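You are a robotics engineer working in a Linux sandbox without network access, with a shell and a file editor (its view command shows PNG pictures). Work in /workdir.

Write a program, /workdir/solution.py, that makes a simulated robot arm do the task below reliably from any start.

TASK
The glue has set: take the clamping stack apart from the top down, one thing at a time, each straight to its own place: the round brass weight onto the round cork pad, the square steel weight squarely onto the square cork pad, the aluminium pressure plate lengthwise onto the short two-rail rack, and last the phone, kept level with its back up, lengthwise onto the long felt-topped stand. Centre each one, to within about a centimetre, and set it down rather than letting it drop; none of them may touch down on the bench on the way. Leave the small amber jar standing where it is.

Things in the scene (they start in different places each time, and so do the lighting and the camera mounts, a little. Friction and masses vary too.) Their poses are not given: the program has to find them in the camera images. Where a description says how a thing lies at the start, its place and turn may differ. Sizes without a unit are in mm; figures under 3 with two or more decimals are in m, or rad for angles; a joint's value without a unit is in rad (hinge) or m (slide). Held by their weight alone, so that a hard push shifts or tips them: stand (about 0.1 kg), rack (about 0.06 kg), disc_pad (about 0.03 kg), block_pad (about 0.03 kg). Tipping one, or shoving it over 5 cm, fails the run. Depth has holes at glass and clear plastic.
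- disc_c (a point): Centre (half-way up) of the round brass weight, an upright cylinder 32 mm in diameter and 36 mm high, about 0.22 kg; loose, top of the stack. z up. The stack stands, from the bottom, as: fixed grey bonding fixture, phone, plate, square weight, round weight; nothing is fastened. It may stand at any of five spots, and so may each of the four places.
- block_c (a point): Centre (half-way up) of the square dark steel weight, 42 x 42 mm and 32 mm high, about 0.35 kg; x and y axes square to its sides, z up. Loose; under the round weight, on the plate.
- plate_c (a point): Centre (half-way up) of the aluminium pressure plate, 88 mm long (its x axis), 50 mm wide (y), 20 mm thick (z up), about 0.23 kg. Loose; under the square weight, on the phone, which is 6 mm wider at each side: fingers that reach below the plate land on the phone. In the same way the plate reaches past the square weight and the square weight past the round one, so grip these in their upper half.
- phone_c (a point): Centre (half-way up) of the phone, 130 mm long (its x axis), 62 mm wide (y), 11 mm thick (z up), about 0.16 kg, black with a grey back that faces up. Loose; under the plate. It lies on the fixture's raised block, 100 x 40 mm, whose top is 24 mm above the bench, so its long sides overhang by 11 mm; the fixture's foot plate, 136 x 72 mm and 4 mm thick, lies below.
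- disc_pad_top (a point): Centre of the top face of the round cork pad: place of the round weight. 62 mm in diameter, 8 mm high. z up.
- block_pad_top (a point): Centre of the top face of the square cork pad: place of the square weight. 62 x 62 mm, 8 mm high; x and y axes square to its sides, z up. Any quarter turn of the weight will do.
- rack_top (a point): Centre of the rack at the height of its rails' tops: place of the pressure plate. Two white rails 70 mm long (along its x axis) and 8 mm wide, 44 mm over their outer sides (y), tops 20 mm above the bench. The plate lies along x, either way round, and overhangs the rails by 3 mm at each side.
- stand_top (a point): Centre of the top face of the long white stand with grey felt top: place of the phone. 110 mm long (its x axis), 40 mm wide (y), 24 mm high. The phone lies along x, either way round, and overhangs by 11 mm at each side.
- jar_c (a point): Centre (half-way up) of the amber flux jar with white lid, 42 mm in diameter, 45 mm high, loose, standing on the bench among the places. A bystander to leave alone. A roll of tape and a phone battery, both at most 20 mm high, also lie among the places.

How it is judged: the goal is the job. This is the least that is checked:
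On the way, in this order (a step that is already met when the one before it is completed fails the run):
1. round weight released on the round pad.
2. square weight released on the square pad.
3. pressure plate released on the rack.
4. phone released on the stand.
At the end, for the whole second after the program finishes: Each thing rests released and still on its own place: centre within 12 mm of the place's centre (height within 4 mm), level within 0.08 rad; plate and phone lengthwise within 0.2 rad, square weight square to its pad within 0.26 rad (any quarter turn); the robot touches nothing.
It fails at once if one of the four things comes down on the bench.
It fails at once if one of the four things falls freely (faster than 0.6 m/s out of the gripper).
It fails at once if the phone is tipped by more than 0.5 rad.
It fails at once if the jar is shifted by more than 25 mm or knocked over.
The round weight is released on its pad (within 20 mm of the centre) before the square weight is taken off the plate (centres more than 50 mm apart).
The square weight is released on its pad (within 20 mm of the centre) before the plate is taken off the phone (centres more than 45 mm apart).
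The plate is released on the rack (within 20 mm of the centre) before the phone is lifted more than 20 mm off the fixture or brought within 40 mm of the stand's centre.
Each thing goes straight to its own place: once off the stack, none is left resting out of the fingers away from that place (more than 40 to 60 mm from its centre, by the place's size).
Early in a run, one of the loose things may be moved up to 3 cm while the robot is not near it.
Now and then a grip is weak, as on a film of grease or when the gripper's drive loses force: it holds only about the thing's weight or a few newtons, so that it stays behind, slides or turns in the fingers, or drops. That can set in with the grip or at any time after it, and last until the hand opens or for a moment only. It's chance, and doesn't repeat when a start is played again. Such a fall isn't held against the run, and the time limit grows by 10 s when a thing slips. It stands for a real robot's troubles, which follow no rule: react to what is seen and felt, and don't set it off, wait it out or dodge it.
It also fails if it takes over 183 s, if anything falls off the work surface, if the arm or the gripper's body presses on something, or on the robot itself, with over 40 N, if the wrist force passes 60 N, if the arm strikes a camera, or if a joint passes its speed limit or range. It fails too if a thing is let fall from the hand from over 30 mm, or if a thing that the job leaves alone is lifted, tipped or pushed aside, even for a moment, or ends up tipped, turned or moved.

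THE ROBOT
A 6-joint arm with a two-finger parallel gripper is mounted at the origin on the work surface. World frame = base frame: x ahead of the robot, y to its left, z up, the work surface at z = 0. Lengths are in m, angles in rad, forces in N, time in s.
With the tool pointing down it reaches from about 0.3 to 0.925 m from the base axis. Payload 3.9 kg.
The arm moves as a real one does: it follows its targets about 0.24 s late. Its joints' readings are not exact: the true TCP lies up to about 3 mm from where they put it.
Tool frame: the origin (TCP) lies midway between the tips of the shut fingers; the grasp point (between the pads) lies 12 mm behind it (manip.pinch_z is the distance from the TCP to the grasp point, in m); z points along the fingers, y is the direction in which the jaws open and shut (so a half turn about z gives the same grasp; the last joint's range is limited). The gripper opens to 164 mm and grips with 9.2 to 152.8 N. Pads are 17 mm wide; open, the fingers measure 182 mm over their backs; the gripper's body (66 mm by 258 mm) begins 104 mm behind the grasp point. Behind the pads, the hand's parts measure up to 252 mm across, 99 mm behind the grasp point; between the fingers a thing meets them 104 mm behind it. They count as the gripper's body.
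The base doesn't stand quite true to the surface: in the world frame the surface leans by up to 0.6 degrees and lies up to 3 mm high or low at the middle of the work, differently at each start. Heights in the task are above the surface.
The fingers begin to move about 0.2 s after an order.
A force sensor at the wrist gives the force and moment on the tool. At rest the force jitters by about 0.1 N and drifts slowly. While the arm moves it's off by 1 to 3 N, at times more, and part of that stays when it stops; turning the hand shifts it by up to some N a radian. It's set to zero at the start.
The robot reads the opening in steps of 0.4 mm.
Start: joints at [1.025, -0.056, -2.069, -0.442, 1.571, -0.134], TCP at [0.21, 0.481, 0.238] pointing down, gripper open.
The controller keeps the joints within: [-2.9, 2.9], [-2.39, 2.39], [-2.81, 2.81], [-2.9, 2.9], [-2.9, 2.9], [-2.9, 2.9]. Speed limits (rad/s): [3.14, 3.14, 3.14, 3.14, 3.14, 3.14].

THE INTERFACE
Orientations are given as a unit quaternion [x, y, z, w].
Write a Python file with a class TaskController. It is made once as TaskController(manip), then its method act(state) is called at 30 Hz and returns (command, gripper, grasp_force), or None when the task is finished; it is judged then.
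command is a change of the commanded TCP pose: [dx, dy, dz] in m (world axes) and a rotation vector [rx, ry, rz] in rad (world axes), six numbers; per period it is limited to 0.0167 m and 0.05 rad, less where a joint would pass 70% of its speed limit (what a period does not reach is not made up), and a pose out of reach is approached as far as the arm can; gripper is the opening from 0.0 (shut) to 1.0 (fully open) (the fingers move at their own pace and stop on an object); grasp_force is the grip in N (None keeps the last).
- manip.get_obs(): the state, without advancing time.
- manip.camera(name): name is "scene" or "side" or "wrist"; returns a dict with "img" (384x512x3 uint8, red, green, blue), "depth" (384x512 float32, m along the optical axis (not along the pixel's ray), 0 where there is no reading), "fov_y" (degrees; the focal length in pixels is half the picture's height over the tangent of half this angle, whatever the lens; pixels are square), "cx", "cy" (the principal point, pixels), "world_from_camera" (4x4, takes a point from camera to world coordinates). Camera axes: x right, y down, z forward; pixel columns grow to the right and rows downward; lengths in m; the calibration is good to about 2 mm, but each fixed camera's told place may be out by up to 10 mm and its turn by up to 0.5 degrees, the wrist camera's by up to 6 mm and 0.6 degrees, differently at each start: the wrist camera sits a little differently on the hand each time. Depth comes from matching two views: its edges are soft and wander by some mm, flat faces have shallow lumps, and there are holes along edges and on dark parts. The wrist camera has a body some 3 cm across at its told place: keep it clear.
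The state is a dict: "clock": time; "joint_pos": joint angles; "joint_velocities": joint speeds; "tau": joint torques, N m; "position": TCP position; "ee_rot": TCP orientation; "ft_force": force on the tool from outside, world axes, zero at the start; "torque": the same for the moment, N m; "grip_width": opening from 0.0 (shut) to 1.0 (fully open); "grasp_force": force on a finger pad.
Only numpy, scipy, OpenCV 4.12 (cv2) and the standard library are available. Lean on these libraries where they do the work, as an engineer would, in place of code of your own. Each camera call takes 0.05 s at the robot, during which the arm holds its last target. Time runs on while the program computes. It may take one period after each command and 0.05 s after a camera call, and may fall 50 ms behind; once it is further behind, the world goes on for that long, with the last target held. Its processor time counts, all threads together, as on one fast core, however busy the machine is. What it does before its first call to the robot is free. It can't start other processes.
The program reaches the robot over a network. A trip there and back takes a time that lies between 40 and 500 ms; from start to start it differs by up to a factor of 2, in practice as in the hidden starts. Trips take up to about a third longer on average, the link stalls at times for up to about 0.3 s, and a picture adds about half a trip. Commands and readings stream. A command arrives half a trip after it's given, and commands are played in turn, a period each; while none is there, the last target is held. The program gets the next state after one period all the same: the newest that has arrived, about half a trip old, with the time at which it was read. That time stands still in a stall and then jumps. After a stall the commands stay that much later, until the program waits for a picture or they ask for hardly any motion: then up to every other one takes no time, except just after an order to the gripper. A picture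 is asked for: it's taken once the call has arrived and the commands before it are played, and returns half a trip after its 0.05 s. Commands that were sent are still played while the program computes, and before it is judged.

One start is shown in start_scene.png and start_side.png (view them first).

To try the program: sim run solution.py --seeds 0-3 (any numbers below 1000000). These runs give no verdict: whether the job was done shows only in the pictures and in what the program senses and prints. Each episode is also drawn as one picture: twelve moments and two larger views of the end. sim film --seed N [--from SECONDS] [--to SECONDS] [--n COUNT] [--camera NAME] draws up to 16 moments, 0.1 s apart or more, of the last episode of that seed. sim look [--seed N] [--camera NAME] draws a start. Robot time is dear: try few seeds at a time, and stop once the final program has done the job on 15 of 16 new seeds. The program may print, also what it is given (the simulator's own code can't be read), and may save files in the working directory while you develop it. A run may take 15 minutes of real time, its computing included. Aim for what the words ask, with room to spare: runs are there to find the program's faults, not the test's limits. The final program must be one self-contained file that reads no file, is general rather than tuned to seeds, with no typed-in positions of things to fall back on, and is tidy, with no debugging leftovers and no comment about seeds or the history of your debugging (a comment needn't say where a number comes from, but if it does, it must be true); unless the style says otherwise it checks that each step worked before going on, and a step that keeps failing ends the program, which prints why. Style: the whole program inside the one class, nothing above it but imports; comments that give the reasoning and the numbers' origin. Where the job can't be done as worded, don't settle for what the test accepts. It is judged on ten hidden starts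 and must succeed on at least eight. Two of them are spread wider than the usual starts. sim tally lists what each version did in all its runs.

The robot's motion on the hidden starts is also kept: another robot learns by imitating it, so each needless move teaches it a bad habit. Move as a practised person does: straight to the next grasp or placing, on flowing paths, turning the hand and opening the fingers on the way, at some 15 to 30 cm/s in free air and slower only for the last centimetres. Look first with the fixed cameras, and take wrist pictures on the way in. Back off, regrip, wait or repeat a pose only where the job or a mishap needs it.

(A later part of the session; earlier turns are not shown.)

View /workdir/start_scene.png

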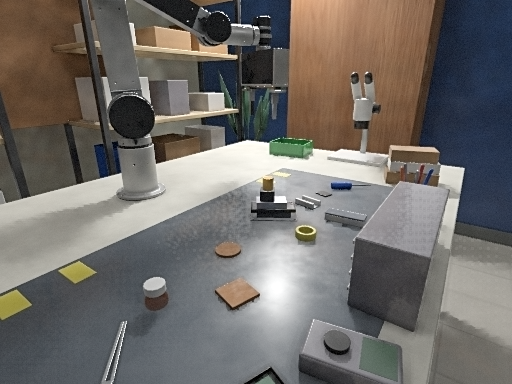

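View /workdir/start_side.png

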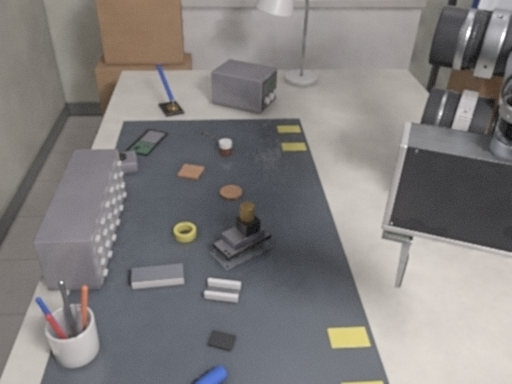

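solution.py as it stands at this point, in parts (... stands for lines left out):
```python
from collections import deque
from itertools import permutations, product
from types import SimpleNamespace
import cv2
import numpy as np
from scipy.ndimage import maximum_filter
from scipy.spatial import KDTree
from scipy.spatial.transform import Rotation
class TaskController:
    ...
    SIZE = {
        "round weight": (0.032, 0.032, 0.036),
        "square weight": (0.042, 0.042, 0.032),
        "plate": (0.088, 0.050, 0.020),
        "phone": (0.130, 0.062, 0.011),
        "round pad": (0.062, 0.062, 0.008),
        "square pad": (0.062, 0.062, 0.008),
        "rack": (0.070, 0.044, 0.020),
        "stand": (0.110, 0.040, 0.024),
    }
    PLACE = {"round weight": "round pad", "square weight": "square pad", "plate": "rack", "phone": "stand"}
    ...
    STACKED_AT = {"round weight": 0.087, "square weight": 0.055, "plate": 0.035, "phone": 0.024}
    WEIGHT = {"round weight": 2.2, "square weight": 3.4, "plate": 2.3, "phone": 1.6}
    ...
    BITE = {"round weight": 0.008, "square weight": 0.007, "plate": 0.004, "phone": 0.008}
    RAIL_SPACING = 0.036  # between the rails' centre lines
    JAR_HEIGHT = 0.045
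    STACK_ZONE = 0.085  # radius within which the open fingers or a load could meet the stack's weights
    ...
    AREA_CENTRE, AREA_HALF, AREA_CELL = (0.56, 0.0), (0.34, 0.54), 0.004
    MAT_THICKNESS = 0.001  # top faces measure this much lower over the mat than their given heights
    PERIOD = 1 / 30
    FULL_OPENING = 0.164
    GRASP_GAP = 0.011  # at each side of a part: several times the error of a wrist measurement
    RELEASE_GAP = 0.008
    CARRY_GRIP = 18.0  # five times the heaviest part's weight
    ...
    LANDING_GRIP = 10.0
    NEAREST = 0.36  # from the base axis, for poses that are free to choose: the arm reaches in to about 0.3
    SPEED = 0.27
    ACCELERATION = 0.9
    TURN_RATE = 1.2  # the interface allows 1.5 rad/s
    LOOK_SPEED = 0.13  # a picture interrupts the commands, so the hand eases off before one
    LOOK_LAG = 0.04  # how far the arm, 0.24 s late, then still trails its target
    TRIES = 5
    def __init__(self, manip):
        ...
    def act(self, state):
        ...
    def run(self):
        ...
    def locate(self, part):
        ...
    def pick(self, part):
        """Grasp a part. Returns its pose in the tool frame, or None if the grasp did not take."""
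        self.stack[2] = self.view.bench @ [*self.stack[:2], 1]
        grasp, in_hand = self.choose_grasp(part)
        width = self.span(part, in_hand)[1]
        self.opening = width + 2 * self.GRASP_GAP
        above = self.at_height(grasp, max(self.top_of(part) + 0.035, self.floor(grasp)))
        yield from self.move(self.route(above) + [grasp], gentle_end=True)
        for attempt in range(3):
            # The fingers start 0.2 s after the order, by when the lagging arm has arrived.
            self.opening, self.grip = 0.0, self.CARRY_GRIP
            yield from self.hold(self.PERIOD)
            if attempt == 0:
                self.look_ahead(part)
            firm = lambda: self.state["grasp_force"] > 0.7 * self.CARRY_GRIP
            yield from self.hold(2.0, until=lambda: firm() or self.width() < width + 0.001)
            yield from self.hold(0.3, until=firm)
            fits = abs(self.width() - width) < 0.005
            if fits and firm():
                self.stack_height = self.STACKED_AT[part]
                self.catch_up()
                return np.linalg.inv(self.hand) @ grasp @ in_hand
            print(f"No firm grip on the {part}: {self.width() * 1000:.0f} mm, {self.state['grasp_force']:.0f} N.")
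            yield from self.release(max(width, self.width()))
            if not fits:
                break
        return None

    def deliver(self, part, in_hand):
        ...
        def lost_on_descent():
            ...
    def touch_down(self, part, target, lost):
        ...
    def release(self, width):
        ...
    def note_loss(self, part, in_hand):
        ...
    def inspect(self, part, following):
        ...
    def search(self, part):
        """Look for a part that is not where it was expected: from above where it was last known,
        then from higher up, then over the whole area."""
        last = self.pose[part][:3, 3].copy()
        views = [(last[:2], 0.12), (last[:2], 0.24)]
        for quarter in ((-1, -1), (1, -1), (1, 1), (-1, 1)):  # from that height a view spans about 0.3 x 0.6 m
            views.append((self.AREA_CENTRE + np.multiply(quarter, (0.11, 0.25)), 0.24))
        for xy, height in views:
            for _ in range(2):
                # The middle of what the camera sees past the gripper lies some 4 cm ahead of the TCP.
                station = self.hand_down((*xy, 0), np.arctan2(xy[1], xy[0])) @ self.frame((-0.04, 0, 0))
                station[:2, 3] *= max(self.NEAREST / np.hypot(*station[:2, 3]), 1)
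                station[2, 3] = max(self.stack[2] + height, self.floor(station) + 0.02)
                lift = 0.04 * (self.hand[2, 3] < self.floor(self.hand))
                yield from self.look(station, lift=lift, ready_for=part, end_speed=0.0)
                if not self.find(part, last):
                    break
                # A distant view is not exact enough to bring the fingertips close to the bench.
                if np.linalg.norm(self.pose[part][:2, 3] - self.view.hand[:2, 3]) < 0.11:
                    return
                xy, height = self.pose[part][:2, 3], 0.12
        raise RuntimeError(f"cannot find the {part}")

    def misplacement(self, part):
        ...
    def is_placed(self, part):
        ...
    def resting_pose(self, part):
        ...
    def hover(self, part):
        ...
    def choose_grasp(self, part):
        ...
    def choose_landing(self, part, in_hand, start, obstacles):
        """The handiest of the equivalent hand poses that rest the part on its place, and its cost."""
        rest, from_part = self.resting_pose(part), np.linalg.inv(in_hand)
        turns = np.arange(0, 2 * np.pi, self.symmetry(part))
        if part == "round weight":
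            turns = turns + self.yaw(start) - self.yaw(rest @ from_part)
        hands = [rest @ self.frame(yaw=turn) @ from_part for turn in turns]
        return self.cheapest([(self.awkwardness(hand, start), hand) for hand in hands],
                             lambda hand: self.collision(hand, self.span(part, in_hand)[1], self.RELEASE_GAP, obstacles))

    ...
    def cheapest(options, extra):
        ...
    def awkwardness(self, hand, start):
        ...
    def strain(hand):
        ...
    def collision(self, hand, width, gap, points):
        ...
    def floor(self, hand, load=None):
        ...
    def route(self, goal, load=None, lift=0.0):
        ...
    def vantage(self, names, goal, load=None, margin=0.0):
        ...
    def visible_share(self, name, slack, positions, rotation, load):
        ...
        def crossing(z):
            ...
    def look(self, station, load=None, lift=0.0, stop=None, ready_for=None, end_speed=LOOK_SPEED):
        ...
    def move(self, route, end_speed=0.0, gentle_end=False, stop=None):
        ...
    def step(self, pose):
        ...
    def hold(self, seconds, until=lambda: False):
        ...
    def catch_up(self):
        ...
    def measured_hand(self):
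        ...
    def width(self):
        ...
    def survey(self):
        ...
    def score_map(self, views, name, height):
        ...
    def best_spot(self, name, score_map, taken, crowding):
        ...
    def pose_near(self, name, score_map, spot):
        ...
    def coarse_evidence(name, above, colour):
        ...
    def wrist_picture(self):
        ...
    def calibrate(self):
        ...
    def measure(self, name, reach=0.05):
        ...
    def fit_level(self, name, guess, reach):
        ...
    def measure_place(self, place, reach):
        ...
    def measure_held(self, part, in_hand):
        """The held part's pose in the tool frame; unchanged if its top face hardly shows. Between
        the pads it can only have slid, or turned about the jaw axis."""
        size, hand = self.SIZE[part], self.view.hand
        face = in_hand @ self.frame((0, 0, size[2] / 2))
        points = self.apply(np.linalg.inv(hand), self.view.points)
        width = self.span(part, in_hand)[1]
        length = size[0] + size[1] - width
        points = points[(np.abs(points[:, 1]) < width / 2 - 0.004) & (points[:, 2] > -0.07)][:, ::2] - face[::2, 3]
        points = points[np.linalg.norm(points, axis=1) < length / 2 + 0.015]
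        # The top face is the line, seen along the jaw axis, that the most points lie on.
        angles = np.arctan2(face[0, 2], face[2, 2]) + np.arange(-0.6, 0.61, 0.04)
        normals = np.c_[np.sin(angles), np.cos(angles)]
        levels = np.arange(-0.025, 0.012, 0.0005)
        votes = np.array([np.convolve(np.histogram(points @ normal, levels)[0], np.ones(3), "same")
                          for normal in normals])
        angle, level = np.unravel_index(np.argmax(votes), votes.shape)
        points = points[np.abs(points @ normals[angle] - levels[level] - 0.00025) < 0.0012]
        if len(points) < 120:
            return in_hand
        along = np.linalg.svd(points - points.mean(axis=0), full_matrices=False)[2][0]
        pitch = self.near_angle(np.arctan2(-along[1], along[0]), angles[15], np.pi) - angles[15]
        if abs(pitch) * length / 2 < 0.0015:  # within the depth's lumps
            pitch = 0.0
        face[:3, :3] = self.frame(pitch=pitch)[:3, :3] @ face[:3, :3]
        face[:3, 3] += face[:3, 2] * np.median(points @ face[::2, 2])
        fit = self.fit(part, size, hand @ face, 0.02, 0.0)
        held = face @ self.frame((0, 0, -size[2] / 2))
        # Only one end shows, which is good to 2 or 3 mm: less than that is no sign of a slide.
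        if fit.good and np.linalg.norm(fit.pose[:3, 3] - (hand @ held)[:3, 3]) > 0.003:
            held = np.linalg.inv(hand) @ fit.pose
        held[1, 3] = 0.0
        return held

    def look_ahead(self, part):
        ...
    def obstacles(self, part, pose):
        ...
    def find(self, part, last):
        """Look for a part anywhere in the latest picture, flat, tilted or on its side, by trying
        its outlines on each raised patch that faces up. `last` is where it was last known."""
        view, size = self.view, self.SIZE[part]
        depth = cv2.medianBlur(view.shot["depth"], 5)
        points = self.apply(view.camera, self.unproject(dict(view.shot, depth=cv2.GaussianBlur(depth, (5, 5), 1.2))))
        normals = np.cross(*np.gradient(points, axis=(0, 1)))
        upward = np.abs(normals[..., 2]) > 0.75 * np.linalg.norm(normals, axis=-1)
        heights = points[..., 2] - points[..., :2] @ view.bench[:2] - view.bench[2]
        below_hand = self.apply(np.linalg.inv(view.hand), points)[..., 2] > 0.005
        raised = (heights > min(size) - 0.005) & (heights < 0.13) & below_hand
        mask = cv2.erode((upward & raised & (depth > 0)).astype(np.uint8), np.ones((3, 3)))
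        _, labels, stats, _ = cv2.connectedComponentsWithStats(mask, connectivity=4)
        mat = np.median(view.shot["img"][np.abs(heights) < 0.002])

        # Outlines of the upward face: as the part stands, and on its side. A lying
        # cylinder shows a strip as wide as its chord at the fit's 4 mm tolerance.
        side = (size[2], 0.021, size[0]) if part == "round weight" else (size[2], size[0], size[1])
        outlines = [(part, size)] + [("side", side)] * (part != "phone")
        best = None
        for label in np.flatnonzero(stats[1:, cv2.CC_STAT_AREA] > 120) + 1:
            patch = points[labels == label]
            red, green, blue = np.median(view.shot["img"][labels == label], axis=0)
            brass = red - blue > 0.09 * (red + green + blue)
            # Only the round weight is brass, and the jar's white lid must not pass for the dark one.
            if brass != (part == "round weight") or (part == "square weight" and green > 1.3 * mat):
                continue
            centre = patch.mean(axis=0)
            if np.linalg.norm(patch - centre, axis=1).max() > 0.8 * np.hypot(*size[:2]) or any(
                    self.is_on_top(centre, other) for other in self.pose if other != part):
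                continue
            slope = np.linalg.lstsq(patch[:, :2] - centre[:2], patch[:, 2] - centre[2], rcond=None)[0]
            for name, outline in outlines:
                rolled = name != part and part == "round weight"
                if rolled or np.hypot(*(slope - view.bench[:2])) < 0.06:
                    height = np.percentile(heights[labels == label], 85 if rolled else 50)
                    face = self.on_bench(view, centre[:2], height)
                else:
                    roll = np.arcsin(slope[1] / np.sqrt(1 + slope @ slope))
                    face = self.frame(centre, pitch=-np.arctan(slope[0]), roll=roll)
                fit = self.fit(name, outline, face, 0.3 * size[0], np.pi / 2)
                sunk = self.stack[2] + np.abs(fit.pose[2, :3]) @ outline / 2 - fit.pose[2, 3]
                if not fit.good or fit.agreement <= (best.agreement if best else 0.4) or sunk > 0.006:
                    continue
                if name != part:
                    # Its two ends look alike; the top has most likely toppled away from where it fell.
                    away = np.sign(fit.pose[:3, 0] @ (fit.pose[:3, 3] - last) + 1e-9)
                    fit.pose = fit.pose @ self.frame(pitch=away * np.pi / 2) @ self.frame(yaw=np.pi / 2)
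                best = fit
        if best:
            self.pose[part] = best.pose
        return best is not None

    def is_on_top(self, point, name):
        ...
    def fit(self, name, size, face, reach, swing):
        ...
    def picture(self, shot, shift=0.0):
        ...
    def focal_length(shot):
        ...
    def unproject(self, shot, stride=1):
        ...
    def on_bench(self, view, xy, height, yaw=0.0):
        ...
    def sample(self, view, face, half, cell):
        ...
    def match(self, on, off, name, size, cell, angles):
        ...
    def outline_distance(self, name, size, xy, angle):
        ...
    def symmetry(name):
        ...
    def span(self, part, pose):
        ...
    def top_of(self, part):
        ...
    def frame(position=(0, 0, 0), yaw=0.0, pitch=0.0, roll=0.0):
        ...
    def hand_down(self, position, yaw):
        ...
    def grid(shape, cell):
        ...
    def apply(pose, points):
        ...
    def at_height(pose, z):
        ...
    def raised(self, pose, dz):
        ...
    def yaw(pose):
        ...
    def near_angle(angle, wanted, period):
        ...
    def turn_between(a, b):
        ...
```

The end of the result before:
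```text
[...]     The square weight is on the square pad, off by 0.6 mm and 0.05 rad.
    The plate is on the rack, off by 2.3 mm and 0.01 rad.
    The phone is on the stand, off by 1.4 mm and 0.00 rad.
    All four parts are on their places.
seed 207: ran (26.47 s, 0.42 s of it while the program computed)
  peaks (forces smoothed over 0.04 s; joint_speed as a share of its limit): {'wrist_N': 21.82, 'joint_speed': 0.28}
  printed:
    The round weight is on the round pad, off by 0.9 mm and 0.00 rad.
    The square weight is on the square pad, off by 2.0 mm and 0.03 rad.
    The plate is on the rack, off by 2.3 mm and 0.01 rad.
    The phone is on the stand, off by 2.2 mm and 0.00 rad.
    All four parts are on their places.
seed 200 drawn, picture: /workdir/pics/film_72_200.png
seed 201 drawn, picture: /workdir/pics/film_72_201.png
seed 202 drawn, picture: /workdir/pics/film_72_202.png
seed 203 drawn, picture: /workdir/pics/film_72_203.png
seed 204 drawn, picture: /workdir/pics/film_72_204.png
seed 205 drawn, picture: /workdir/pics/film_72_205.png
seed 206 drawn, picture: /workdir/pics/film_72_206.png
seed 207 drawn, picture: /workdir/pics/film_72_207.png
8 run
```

```bash
cd /workdir; sim film --seed 201 --from 25 --to 32.5 --n 16 --camera wrist; sim film --seed 204 --from 23.5 --to 31 --n 16 --camera wrist; python3 - <<'E'
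import cv2,numpy as np
ims=[cv2.imread('pics/film_72_%d.png'%s)[675:] for s in range(200,208)]
cv2.imwrite('dev/o.png',cv2.resize(np.vstack([np.hstack(ims[2*r:2*r+2]) for r in range(4)]),None,fx=.83,fy=.83,interpolation=cv2.INTER_AREA))
E
```

View /workdir/dev/o.png

```text
picture: /workdir/pics/part_3_201.png
picture: /workdir/pics/part_4_204.png
```

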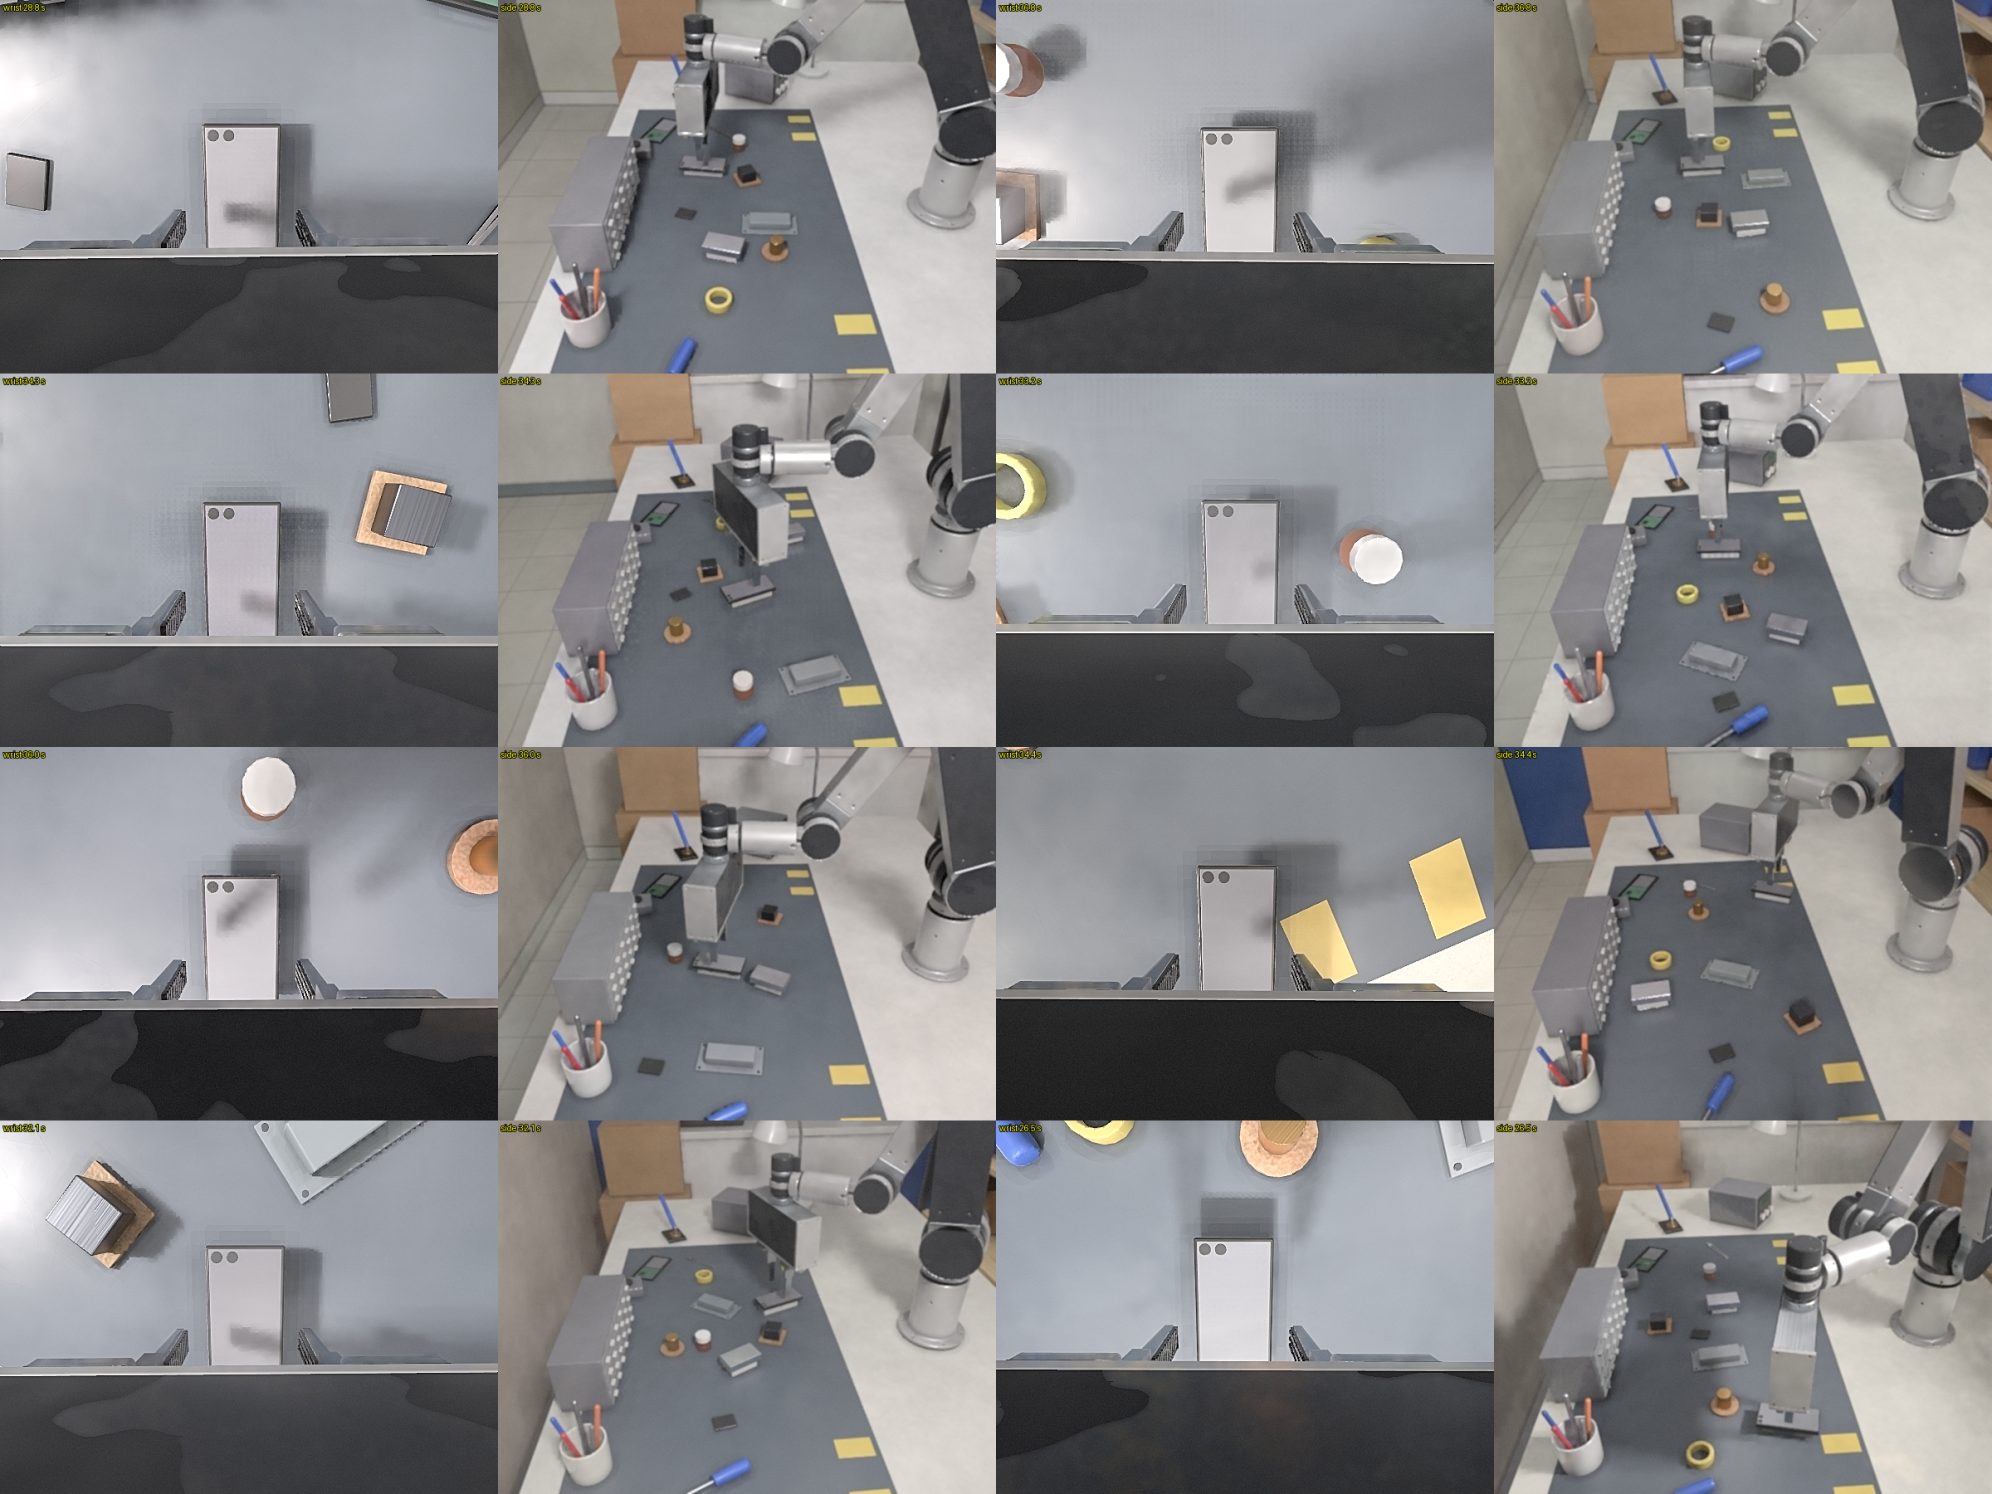

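View /workdir/pics/part_3_201.png

View /workdir/pics/part_4_204.png

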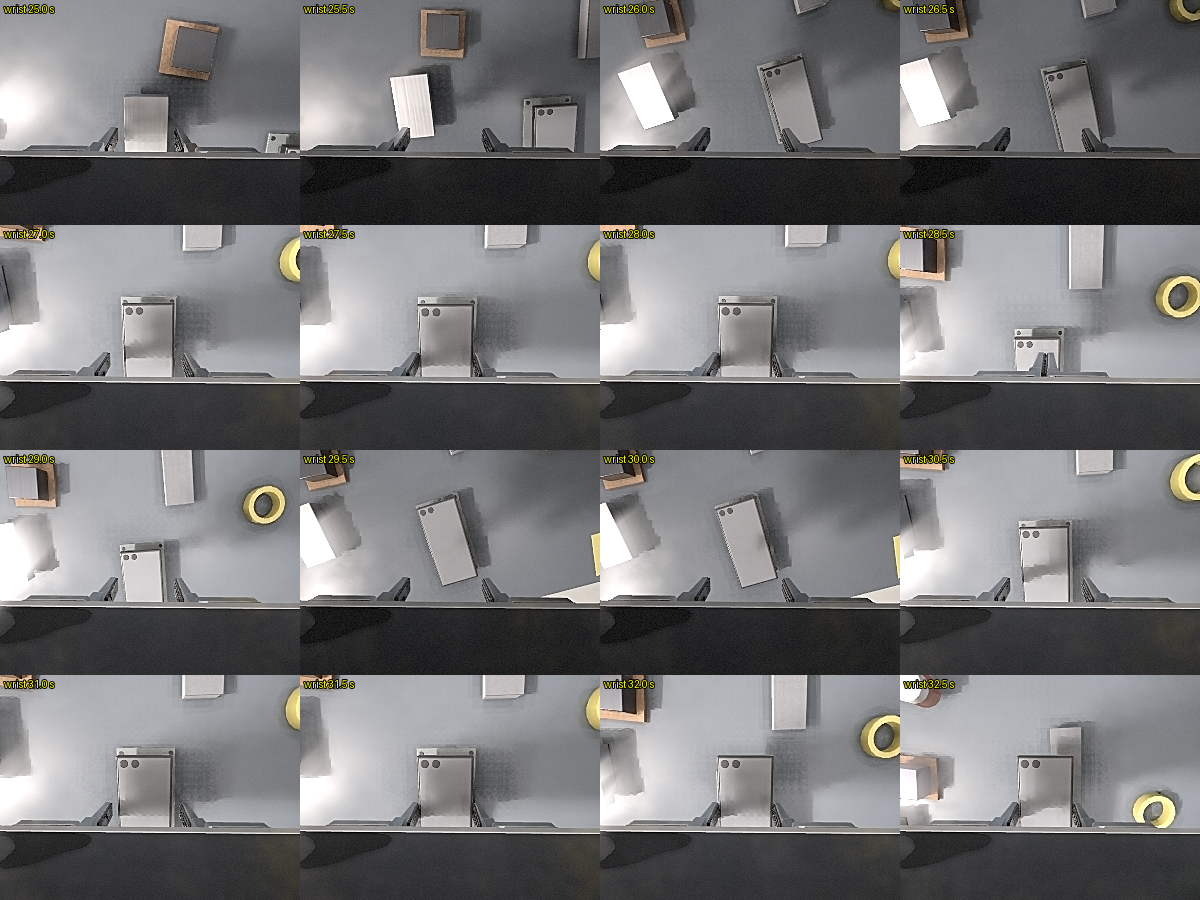

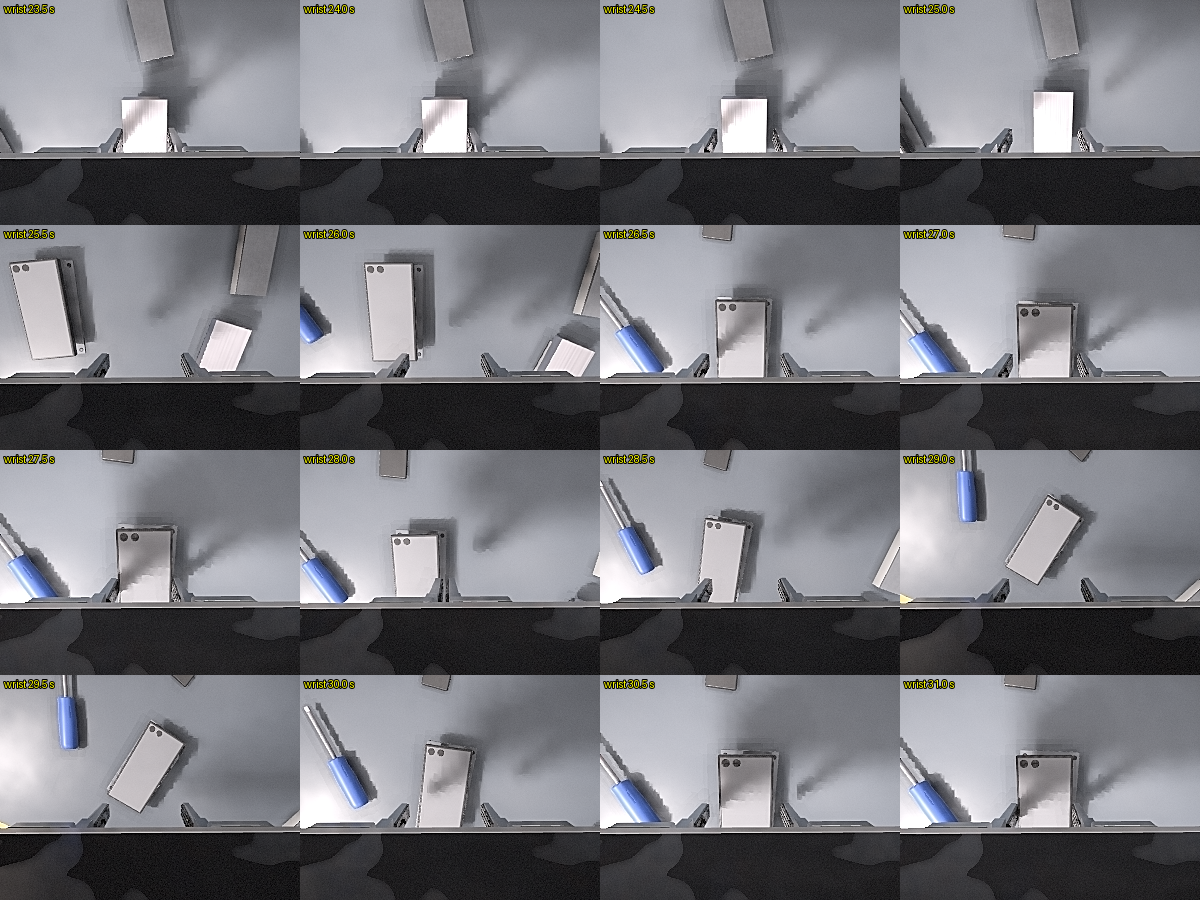

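```bash
cd /workdir; python3 - <<'E'
s=open('solution.py').read()
def rep(a,b):
    global s
    assert s.count(a)==1,(s.count(a),a)
    s=s.replace(a,b)
rep('''                station = self.hand_down((*xy, 0), np.arctan2(xy[1], xy[0])) @ self.frame((-0.04, 0, 0))
''','''                station = self.hand_down((*xy, 0), yaw) @ self.frame((-0.04, 0, 0))
''')
rep('''                # The middle of what the camera sees past''','''                radial = np.arctan2(xy[1], xy[0])
                yaw = np.clip(self.near_angle(self.yaw(self.hand), radial, 2 * np.pi), radial - 1.2, radial + 1.2)
                # The middle of what the camera sees past''')
rep('''            if brass != (part == "round weight") or (part == "square weight" and green > 1.3 * mat):
''','''            lid = green > 1.3 * mat and abs(np.median(heights[labels == label]) - self.JAR_HEIGHT) < 0.004
            if brass != (part == "round weight") or (part == "square weight" and lid):
''')
open('solution.py','w').write(s)
E
awk 'length>120{print FNR": "$0}' solution.py
```

```text
344:                              lambda hand: self.collision(hand, self.span(part, in_hand)[1], self.RELEASE_GAP, obstacles))
376:         radius, height = np.sqrt(distance ** 2 - 0.07 ** 2) - 0.223 * np.cos(outward), wrist[2] - 0.223 * np.sin(outward)
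848:             weight = np.exp((score - score.max()) / 2e-5) * (np.linalg.norm(offsets - offsets[peak[1:]], axis=-1) < 0.03)
```

```bash
cd /workdir; python3 - <<'E'
s=open('solution.py').read()
def rep(a,b):
    global s
    assert s.count(a)==1,(s.count(a),a)
    s=s.replace(a,b)
rep('''        return self.cheapest([(self.awkwardness(hand, start), hand) for hand in hands],
                             lambda hand: self.collision(hand, self.span(part, in_hand)[1], self.RELEASE_GAP, obstacles))
''','''        width = self.span(part, in_hand)[1]
        return self.cheapest([(self.awkwardness(hand, start), hand) for hand in hands],
                             lambda hand: self.collision(hand, width, self.RELEASE_GAP, obstacles))
''')
rep('''        radius, height = np.sqrt(distance ** 2 - 0.07 ** 2) - 0.223 * np.cos(outward), wrist[2] - 0.223 * np.sin(outward)
''','''        radius = np.sqrt(distance ** 2 - 0.07 ** 2) - 0.223 * np.cos(outward)
        height = wrist[2] - 0.223 * np.sin(outward)
''')
rep('''            weight = np.exp((score - score.max()) / 2e-5) * (np.linalg.norm(offsets - offsets[peak[1:]], axis=-1) < 0.03)
''','''            around_peak = np.linalg.norm(offsets - offsets[peak[1:]], axis=-1) < 0.03
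            weight = np.exp((score - score.max()) / 2e-5) * around_peak
''')
open('solution.py','w').write(s)
E
sim run solution.py --seeds 300-307 | grep -v "printed:"
```

```text
seed 300: ran (35.74 s, 0.48 s of it while the program computed)
  peaks (forces smoothed over 0.04 s; joint_speed as a share of its limit): {'wrist_N': 17.04, 'joint_speed': 0.19}
    The round weight is on the round pad, off by 1.9 mm and 0.00 rad.
    The square weight is on the square pad, off by 1.1 mm and 0.05 rad.
    The plate slipped out of the fingers.
    The plate is not on the rack yet.
    The plate is on the rack, off by 1.4 mm and 0.01 rad.
    The phone is on the stand, off by 0.7 mm and 0.01 rad.
    All four parts are on their places.
seed 301: ran (31.35 s, 0.58 s of it while the program computed)
  peaks (forces smoothed over 0.04 s; joint_speed as a share of its limit): {'wrist_N': 11.98, 'joint_speed': 0.39}
    The round weight is on the round pad, off by 3.6 mm and 0.00 rad.
    The square weight is on the square pad, off by 3.9 mm and 0.03 rad.
    The plate is on the rack, off by 1.6 mm and 0.02 rad.
    The phone is on the stand, off by 1.5 mm and 0.00 rad.
    All four parts are on their places.
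seed 302: ran (31.28 s, 0.41 s of it while the program computed)
  peaks (forces smoothed over 0.04 s; joint_speed as a share of its limit): {'wrist_N': 14.29, 'joint_speed': 0.28}
    The round weight is on the round pad, off by 0.3 mm and 0.00 rad.
    The square weight is on the square pad, off by 2.2 mm and 0.06 rad.
    The plate is on the rack, off by 1.5 mm and 0.03 rad.
    The phone is on the stand, off by 0.3 mm and 0.00 rad.
    All four parts are on their places.
seed 303: ran (32.37 s, 0.66 s of it while the program computed)
  peaks (forces smoothed over 0.04 s; joint_speed as a share of its limit): {'wrist_N': 21.72, 'joint_speed': 0.41}
    The round weight is on the round pad, off by 0.9 mm and 0.00 rad.
    The square weight is on the square pad, off by 2.8 mm and 0.04 rad.
    The plate is on the rack, off by 2.7 mm and 0.01 rad.
    The phone is on the stand, off by 0.4 mm and 0.01 rad.
    All four parts are on their places.
seed 304: ran (30.08 s, 0.43 s of it while the program computed)
  peaks (forces smoothed over 0.04 s; joint_speed as a share of its limit): {'wrist_N': 13.5, 'joint_speed': 0.41}
    The round weight is on the round pad, off by 0.9 mm and 0.00 rad.
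    The square weight is on the square pad, off by 1.4 mm and 0.03 rad.
    The plate is on the rack, off by 2.1 mm and 0.00 rad.
    The phone is on the stand, off by 1.8 mm and 0.00 rad.
    All four parts are on their places.
seed 305: ran (31.76 s, 0.53 s of it while the program computed)
  peaks (forces smoothed over 0.04 s; joint_speed as a share of its limit): {'wrist_N': 14.38, 'joint_speed': 0.32}
    The round weight is on the round pad, off by 0.4 mm and 0.00 rad.
    The square weight is on the square pad, off by 2.8 mm and 0.04 rad.
    The plate is on the rack, off by 1.9 mm and 0.02 rad.
    The phone is on the stand, off by 0.9 mm and 0.02 rad.
    All four parts are on their places.
seed 306: ran (40.47 s, 0.65 s of it while the program computed)
  peaks (forces smoothed over 0.04 s; joint_speed as a share of its limit): {'wrist_N': 17.01, 'joint_speed': 0.41}
    The round weight is on the round pad, off by 3.4 mm and 0.00 rad.
    The square weight is on the square pad, off by 3.2 mm and 0.08 rad.
    The plate slipped out of the fingers.
    The plate is not on the rack yet.
    The plate is on the rack, off by 1.6 mm and 0.01 rad.
    The phone is on the stand, off by 1.6 mm and 0.02 rad.
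    All four parts are on their places.
seed 307: ran (37.64 s, 0.52 s of it while the program computed)
  peaks (forces smoothed over 0.04 s; joint_speed as a share of its limit): {'wrist_N': 11.27, 'joint_speed': 0.41}
    The round weight is on the round pad, off by 1.2 mm and 0.00 rad.
    The square weight is on the square pad, off by 3.0 mm and 0.02 rad.
    The plate is on the rack, off by 1.5 mm and 0.01 rad.
    The phone is on the stand, off by 0.8 mm and 0.01 rad.
    All four parts are on their places.
seed 300 drawn, picture: /workdir/pics/film_80_300.png
seed 301 drawn, picture: /workdir/pics/film_80_301.png
seed 302 drawn, picture: /workdir/pics/film_80_302.png
seed 303 drawn, picture: /workdir/pics/film_80_303.png
seed 304 drawn, picture: /workdir/pics/film_80_304.png
seed 305 drawn, picture: /workdir/pics/film_80_305.png
seed 306 drawn, picture: /workdir/pics/film_80_306.png
seed 307 drawn, picture: /workdir/pics/film_80_307.png
8 run
```

```bash
cd /workdir; sim run solution.py --seeds 308-315 | grep -v "printed:"; python3 - <<'E'
import cv2,numpy as np,glob
ims=[cv2.imread(glob.glob('pics/film_*_%d.png'%s)[0])[675:,600:][90:,60:480] for s in range(300,316)]
cv2.imwrite('dev/o.png',np.vstack([np.hstack(ims[4*r:4*r+4]) for r in range(4)]))
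E
sim film --seed 300 --from 19 --to 27 --n 16 --camera wrist; sim film --seed 306 --from 20 --to 30 --n 16 --camera wrist; sim tally
```

View /workdir/dev/o.png

```text
seed 308: ran (32.5 s, 0.44 s of it while the program computed)
  peaks (forces smoothed over 0.04 s; joint_speed as a share of its limit): {'wrist_N': 14.82, 'joint_speed': 0.39}
    The round weight is on the round pad, off by 1.2 mm and 0.00 rad.
    The square weight is on the square pad, off by 2.3 mm and 0.04 rad.
    The plate is on the rack, off by 4.4 mm and 0.01 rad.
    The phone is on the stand, off by 1.9 mm and 0.01 rad.
    All four parts are on their places.
seed 309: ran (32.87 s, 0.31 s of it while the program computed)
  peaks (forces smoothed over 0.04 s; joint_speed as a share of its limit): {'wrist_N': 11.28, 'joint_speed': 0.4}
    The round weight is on the round pad, off by 1.1 mm and 0.00 rad.
    The square weight is on the square pad, off by 2.6 mm and 0.05 rad.
    The plate is on the rack, off by 0.7 mm and 0.01 rad.
    The phone is on the stand, off by 1.5 mm and 0.01 rad.
    All four parts are on their places.
seed 310: ran (34.62 s, 0.46 s of it while the program computed)
  peaks (forces smoothed over 0.04 s; joint_speed as a share of its limit): {'wrist_N': 15.56, 'joint_speed': 0.3}
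    The round weight is on the round pad, off by 3.1 mm and 0.00 rad.
    The square weight is on the square pad, off by 2.6 mm and 0.07 rad.
    The plate is on the rack, off by 0.7 mm and 0.01 rad.
    The phone is on the stand, off by 1.2 mm and 0.02 rad.
    All four parts are on their places.
seed 311: ran (32.02 s, 0.49 s of it while the program computed)
  peaks (forces smoothed over 0.04 s; joint_speed as a share of its limit): {'wrist_N': 14.01, 'joint_speed': 0.33}
    The round weight is on the round pad, off by 3.1 mm and 0.00 rad.
    The square weight is on the square pad, off by 4.3 mm and 0.04 rad.
    The plate is on the rack, off by 3.2 mm and 0.01 rad.
    The phone is on the stand, off by 2.0 mm and 0.01 rad.
    All four parts are on their places.
seed 312: ran (32.28 s, 0.49 s of it while the program computed)
  peaks (forces smoothed over 0.04 s; joint_speed as a share of its limit): {'wrist_N': 11.25, 'joint_speed': 0.37}
    The round weight is on the round pad, off by 1.5 mm and 0.00 rad.
    The square weight is on the square pad, off by 2.1 mm and 0.08 rad.
    The plate is on the rack, off by 1.6 mm and 0.00 rad.
    The phone is on the stand, off by 1.5 mm and 0.00 rad.
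    All four parts are on their places.
seed 313: ran (33.91 s, 0.55 s of it while the program computed)
  peaks (forces smoothed over 0.04 s; joint_speed as a share of its limit): {'wrist_N': 12.21, 'joint_speed': 0.37}
    The round weight is on the round pad, off by 2.9 mm and 0.00 rad.
    The square weight is on the square pad, off by 0.7 mm and 0.03 rad.
    The plate is on the rack, off by 2.4 mm and 0.02 rad.
    The phone is on the stand, off by 1.5 mm and 0.01 rad.
    All four parts are on their places.
seed 314: ran (31.82 s, 0.29 s of it while the program computed)
  peaks (forces smoothed over 0.04 s; joint_speed as a share of its limit): {'wrist_N': 10.53, 'joint_speed': 0.32}
    The round weight is on the round pad, off by 0.6 mm and 0.00 rad.
    The square weight is on the square pad, off by 4.2 mm and 0.01 rad.
    The plate is on the rack, off by 1.4 mm and 0.00 rad.
    The phone is on the stand, off by 0.8 mm and 0.01 rad.
    All four parts are on their places.
seed 315: ran (32.9 s, 0.64 s of it while the program computed)
  peaks (forces smoothed over 0.04 s; joint_speed as a share of its limit): {'wrist_N': 11.7, 'joint_speed': 0.33}
    The round weight is on the round pad, off by 1.9 mm and 0.00 rad.
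    The square weight is on the square pad, off by 1.7 mm and 0.05 rad.
    The plate is on the rack, off by 0.5 mm and 0.01 rad.
    The phone is on the stand, off by 1.2 mm and 0.00 rad.
    All four parts are on their places.
seed 308 drawn, picture: /workdir/pics/film_88_308.png
seed 309 drawn, picture: /workdir/pics/film_88_309.png
seed 310 drawn, picture: /workdir/pics/film_88_310.png
seed 311 drawn, picture: /workdir/pics/film_88_311.png
seed 312 drawn, picture: /workdir/pics/film_88_312.png
seed 313 drawn, picture: /workdir/pics/film_88_313.png
seed 314 drawn, picture: /workdir/pics/film_88_314.png
seed 315 drawn, picture: /workdir/pics/film_88_315.png
8 run
picture: /workdir/pics/part_5_300.png
picture: /workdir/pics/part_6_306.png
version 1, dev/cap.py: 1 runs, on seeds 0; peak wrist force 0 N, highest fall 0 mm, largest shift of a thing to be left alone 0 mm
version 2, dev/cap.py: 35 runs, on seeds 1-11,100-123; peak wrist force 0 N, highest fall 0 mm, largest shift of a thing to be left alone 0 mm
version 3, dev/probe.py: 4 runs, on seeds 0-3; peak wrist force 62 N, highest fall 0 mm, largest shift of a thing to be left alone 0 mm
version 4, dev/probe.py: 4 runs, on seeds 0-3; peak wrist force 41 N, highest fall 0 mm, largest shift of a thing to be left alone 0 mm
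version 5, dev/run.py: 2 runs, on seeds 0-1; peak wrist force 18 N, highest fall 0 mm, largest shift of a thing to be left alone 0 mm
version 6, dev/run.py: 4 runs, on seeds 2-5; peak wrist force 18 N, highest fall 0 mm, largest shift of a thing to be left alone 0 mm
version 7, dev/run.py: 4 runs, on seeds 6-9; peak wrist force 53 N, highest fall 94 mm, largest shift of a thing to be left alone 3 mm
version 8, dev/run.py: 4 runs, on seeds 6-9; peak wrist force 75 N, highest fall 70 mm, largest shift of a thing to be left alone 1 mm
version 9, dev/run.py: 2 runs, on seeds 6-7; peak wrist force 20 N, highest fall 83 mm, largest shift of a thing to be left alone 0 mm
version 10, dev/run.py: 4 runs, on seeds 10-13; peak wrist force 21 N, highest fall 0 mm, largest shift of a thing to be left alone 0 mm
version 11, solution.py: 8 runs, on seeds 200-207; peak wrist force 22 N, highest fall 0 mm, largest shift of a thing to be left alone 0 mm
version 12, solution.py as it stands: 16 runs, on seeds 300-315; peak wrist force 22 N, highest fall 0 mm, largest shift of a thing to be left alone 0 mm
```

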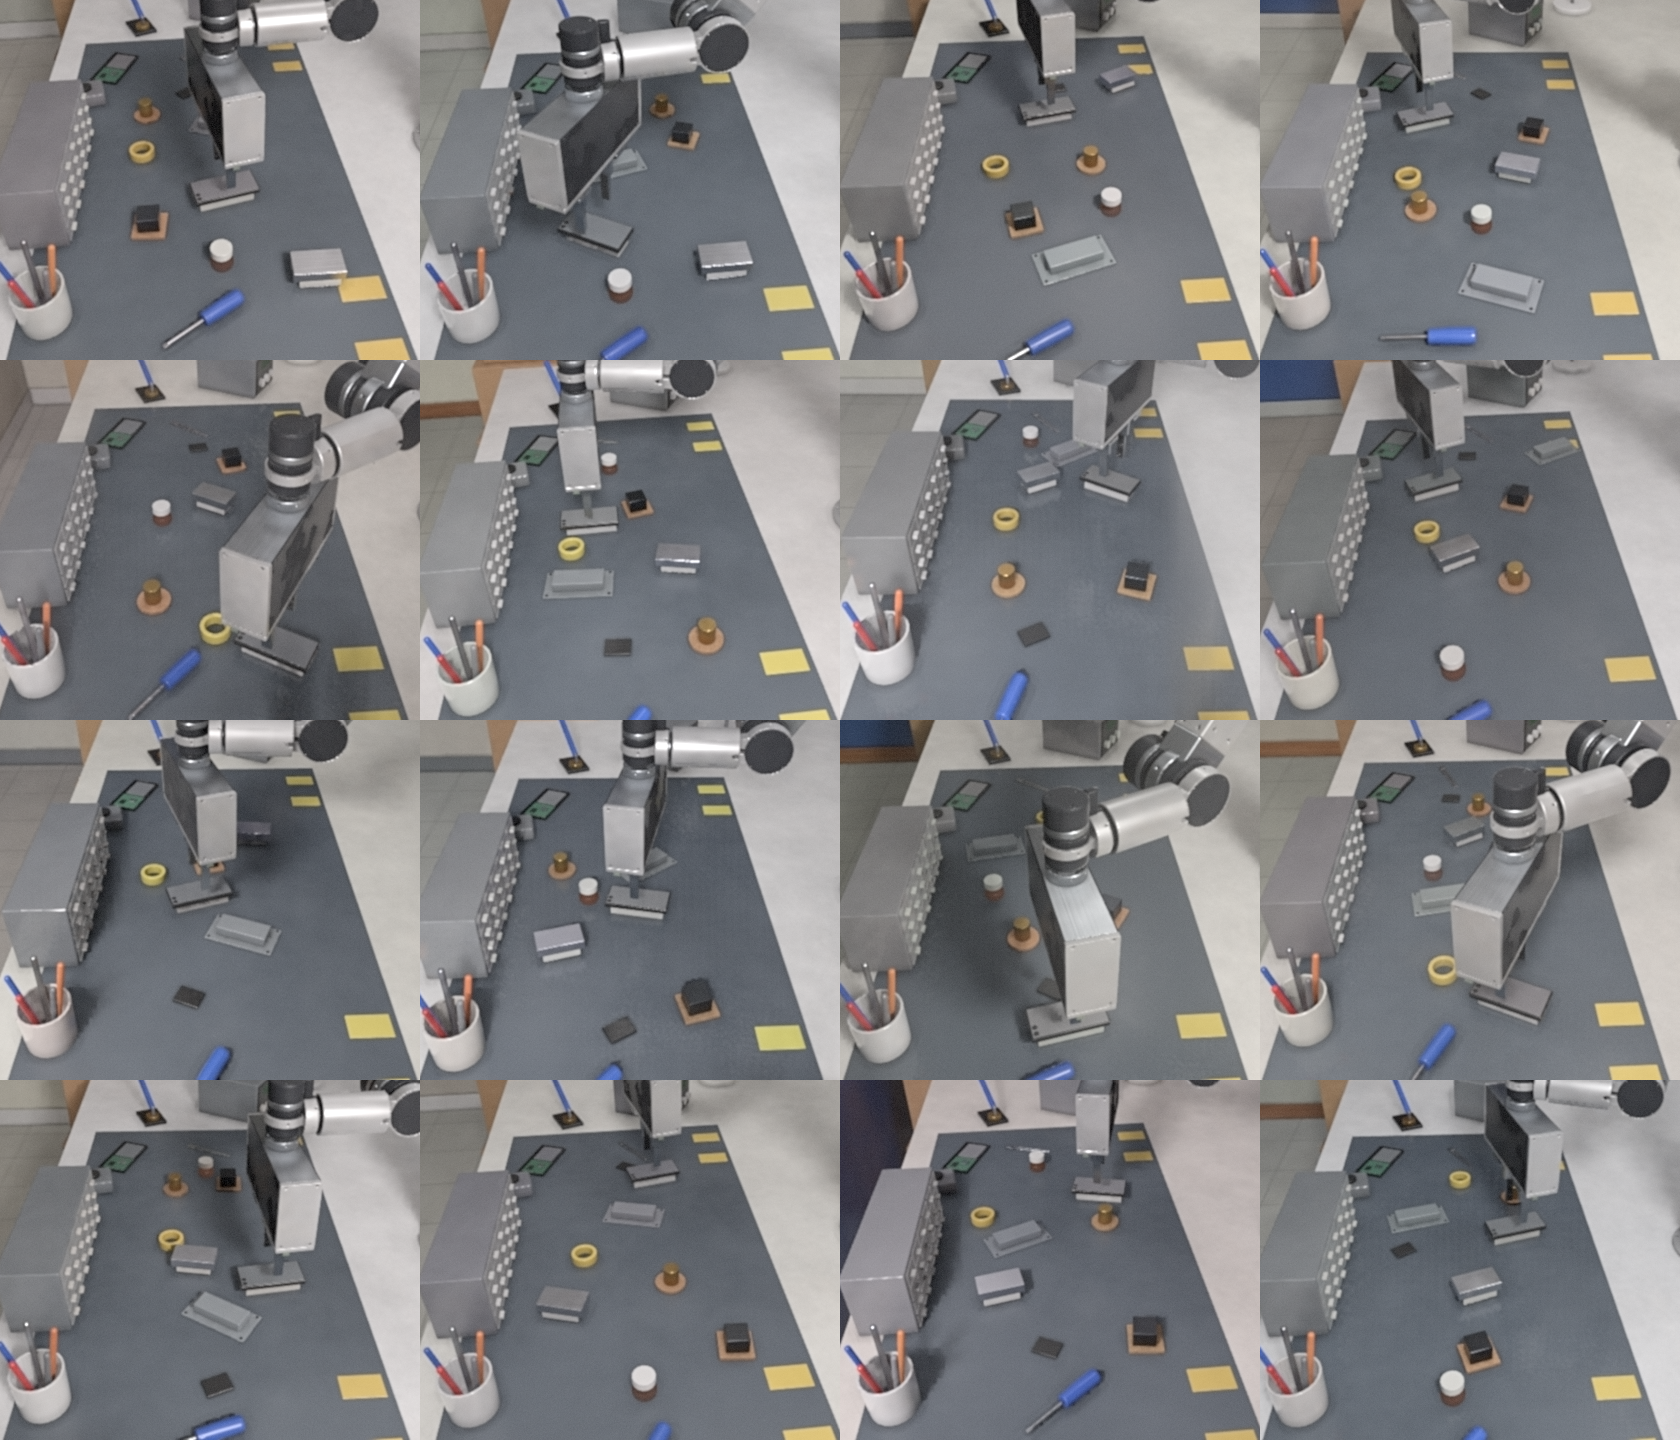

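View /workdir/pics/part_5_300.png

View /workdir/pics/part_6_306.png

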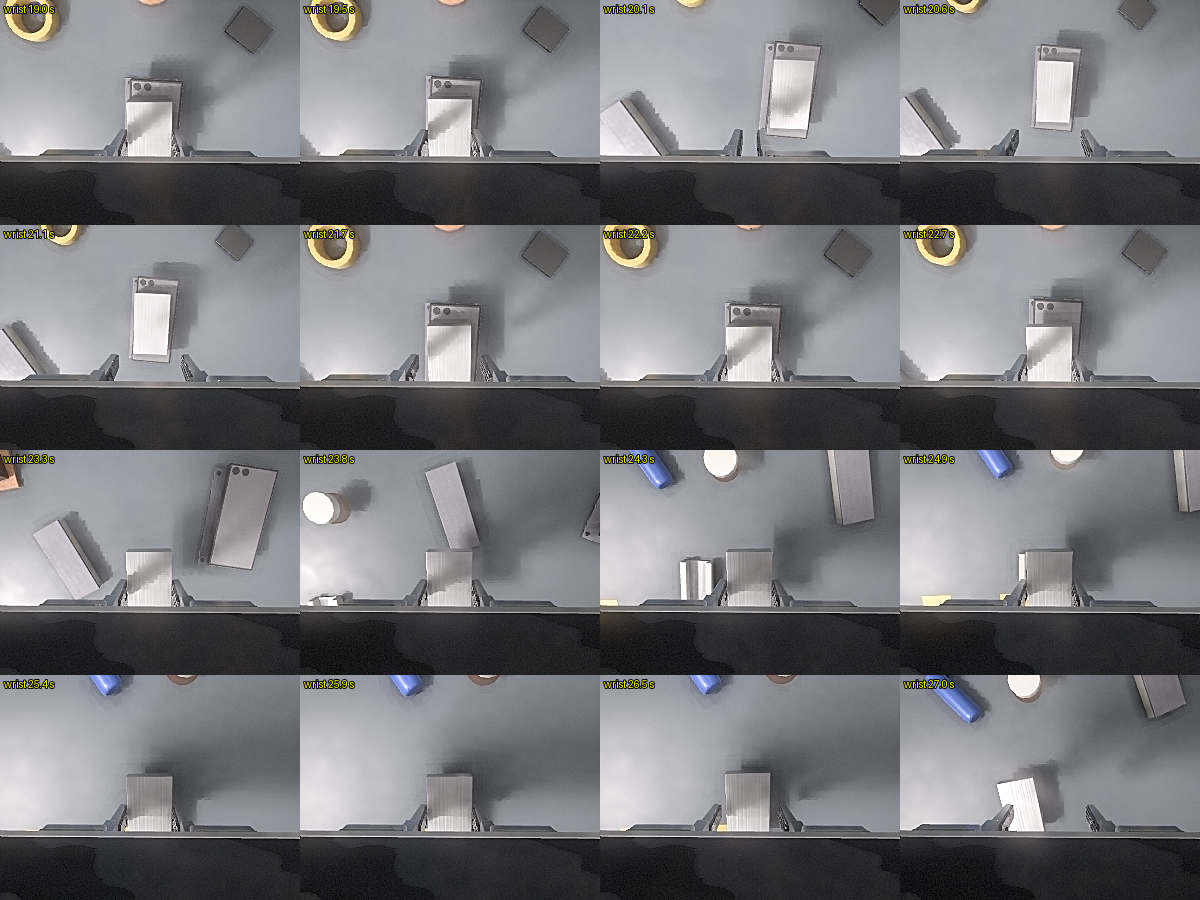

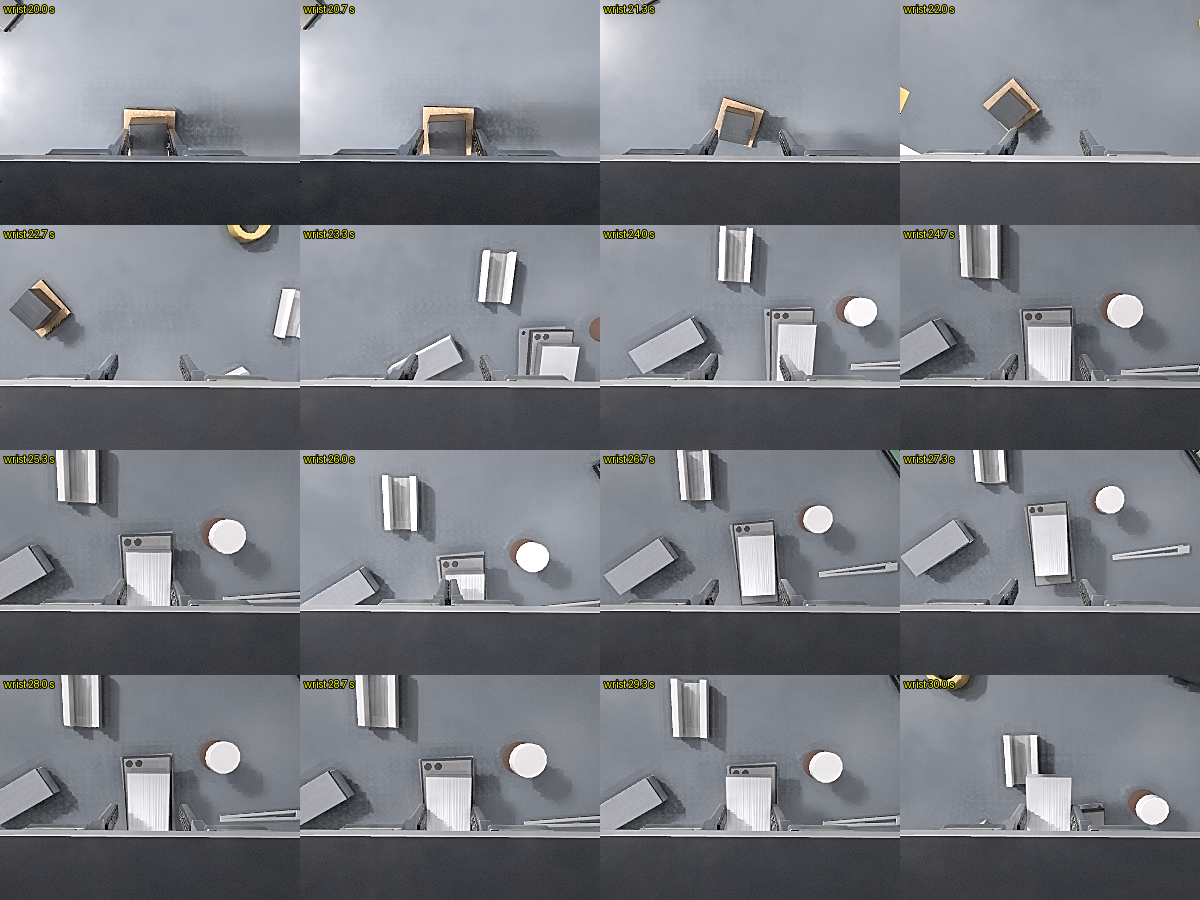

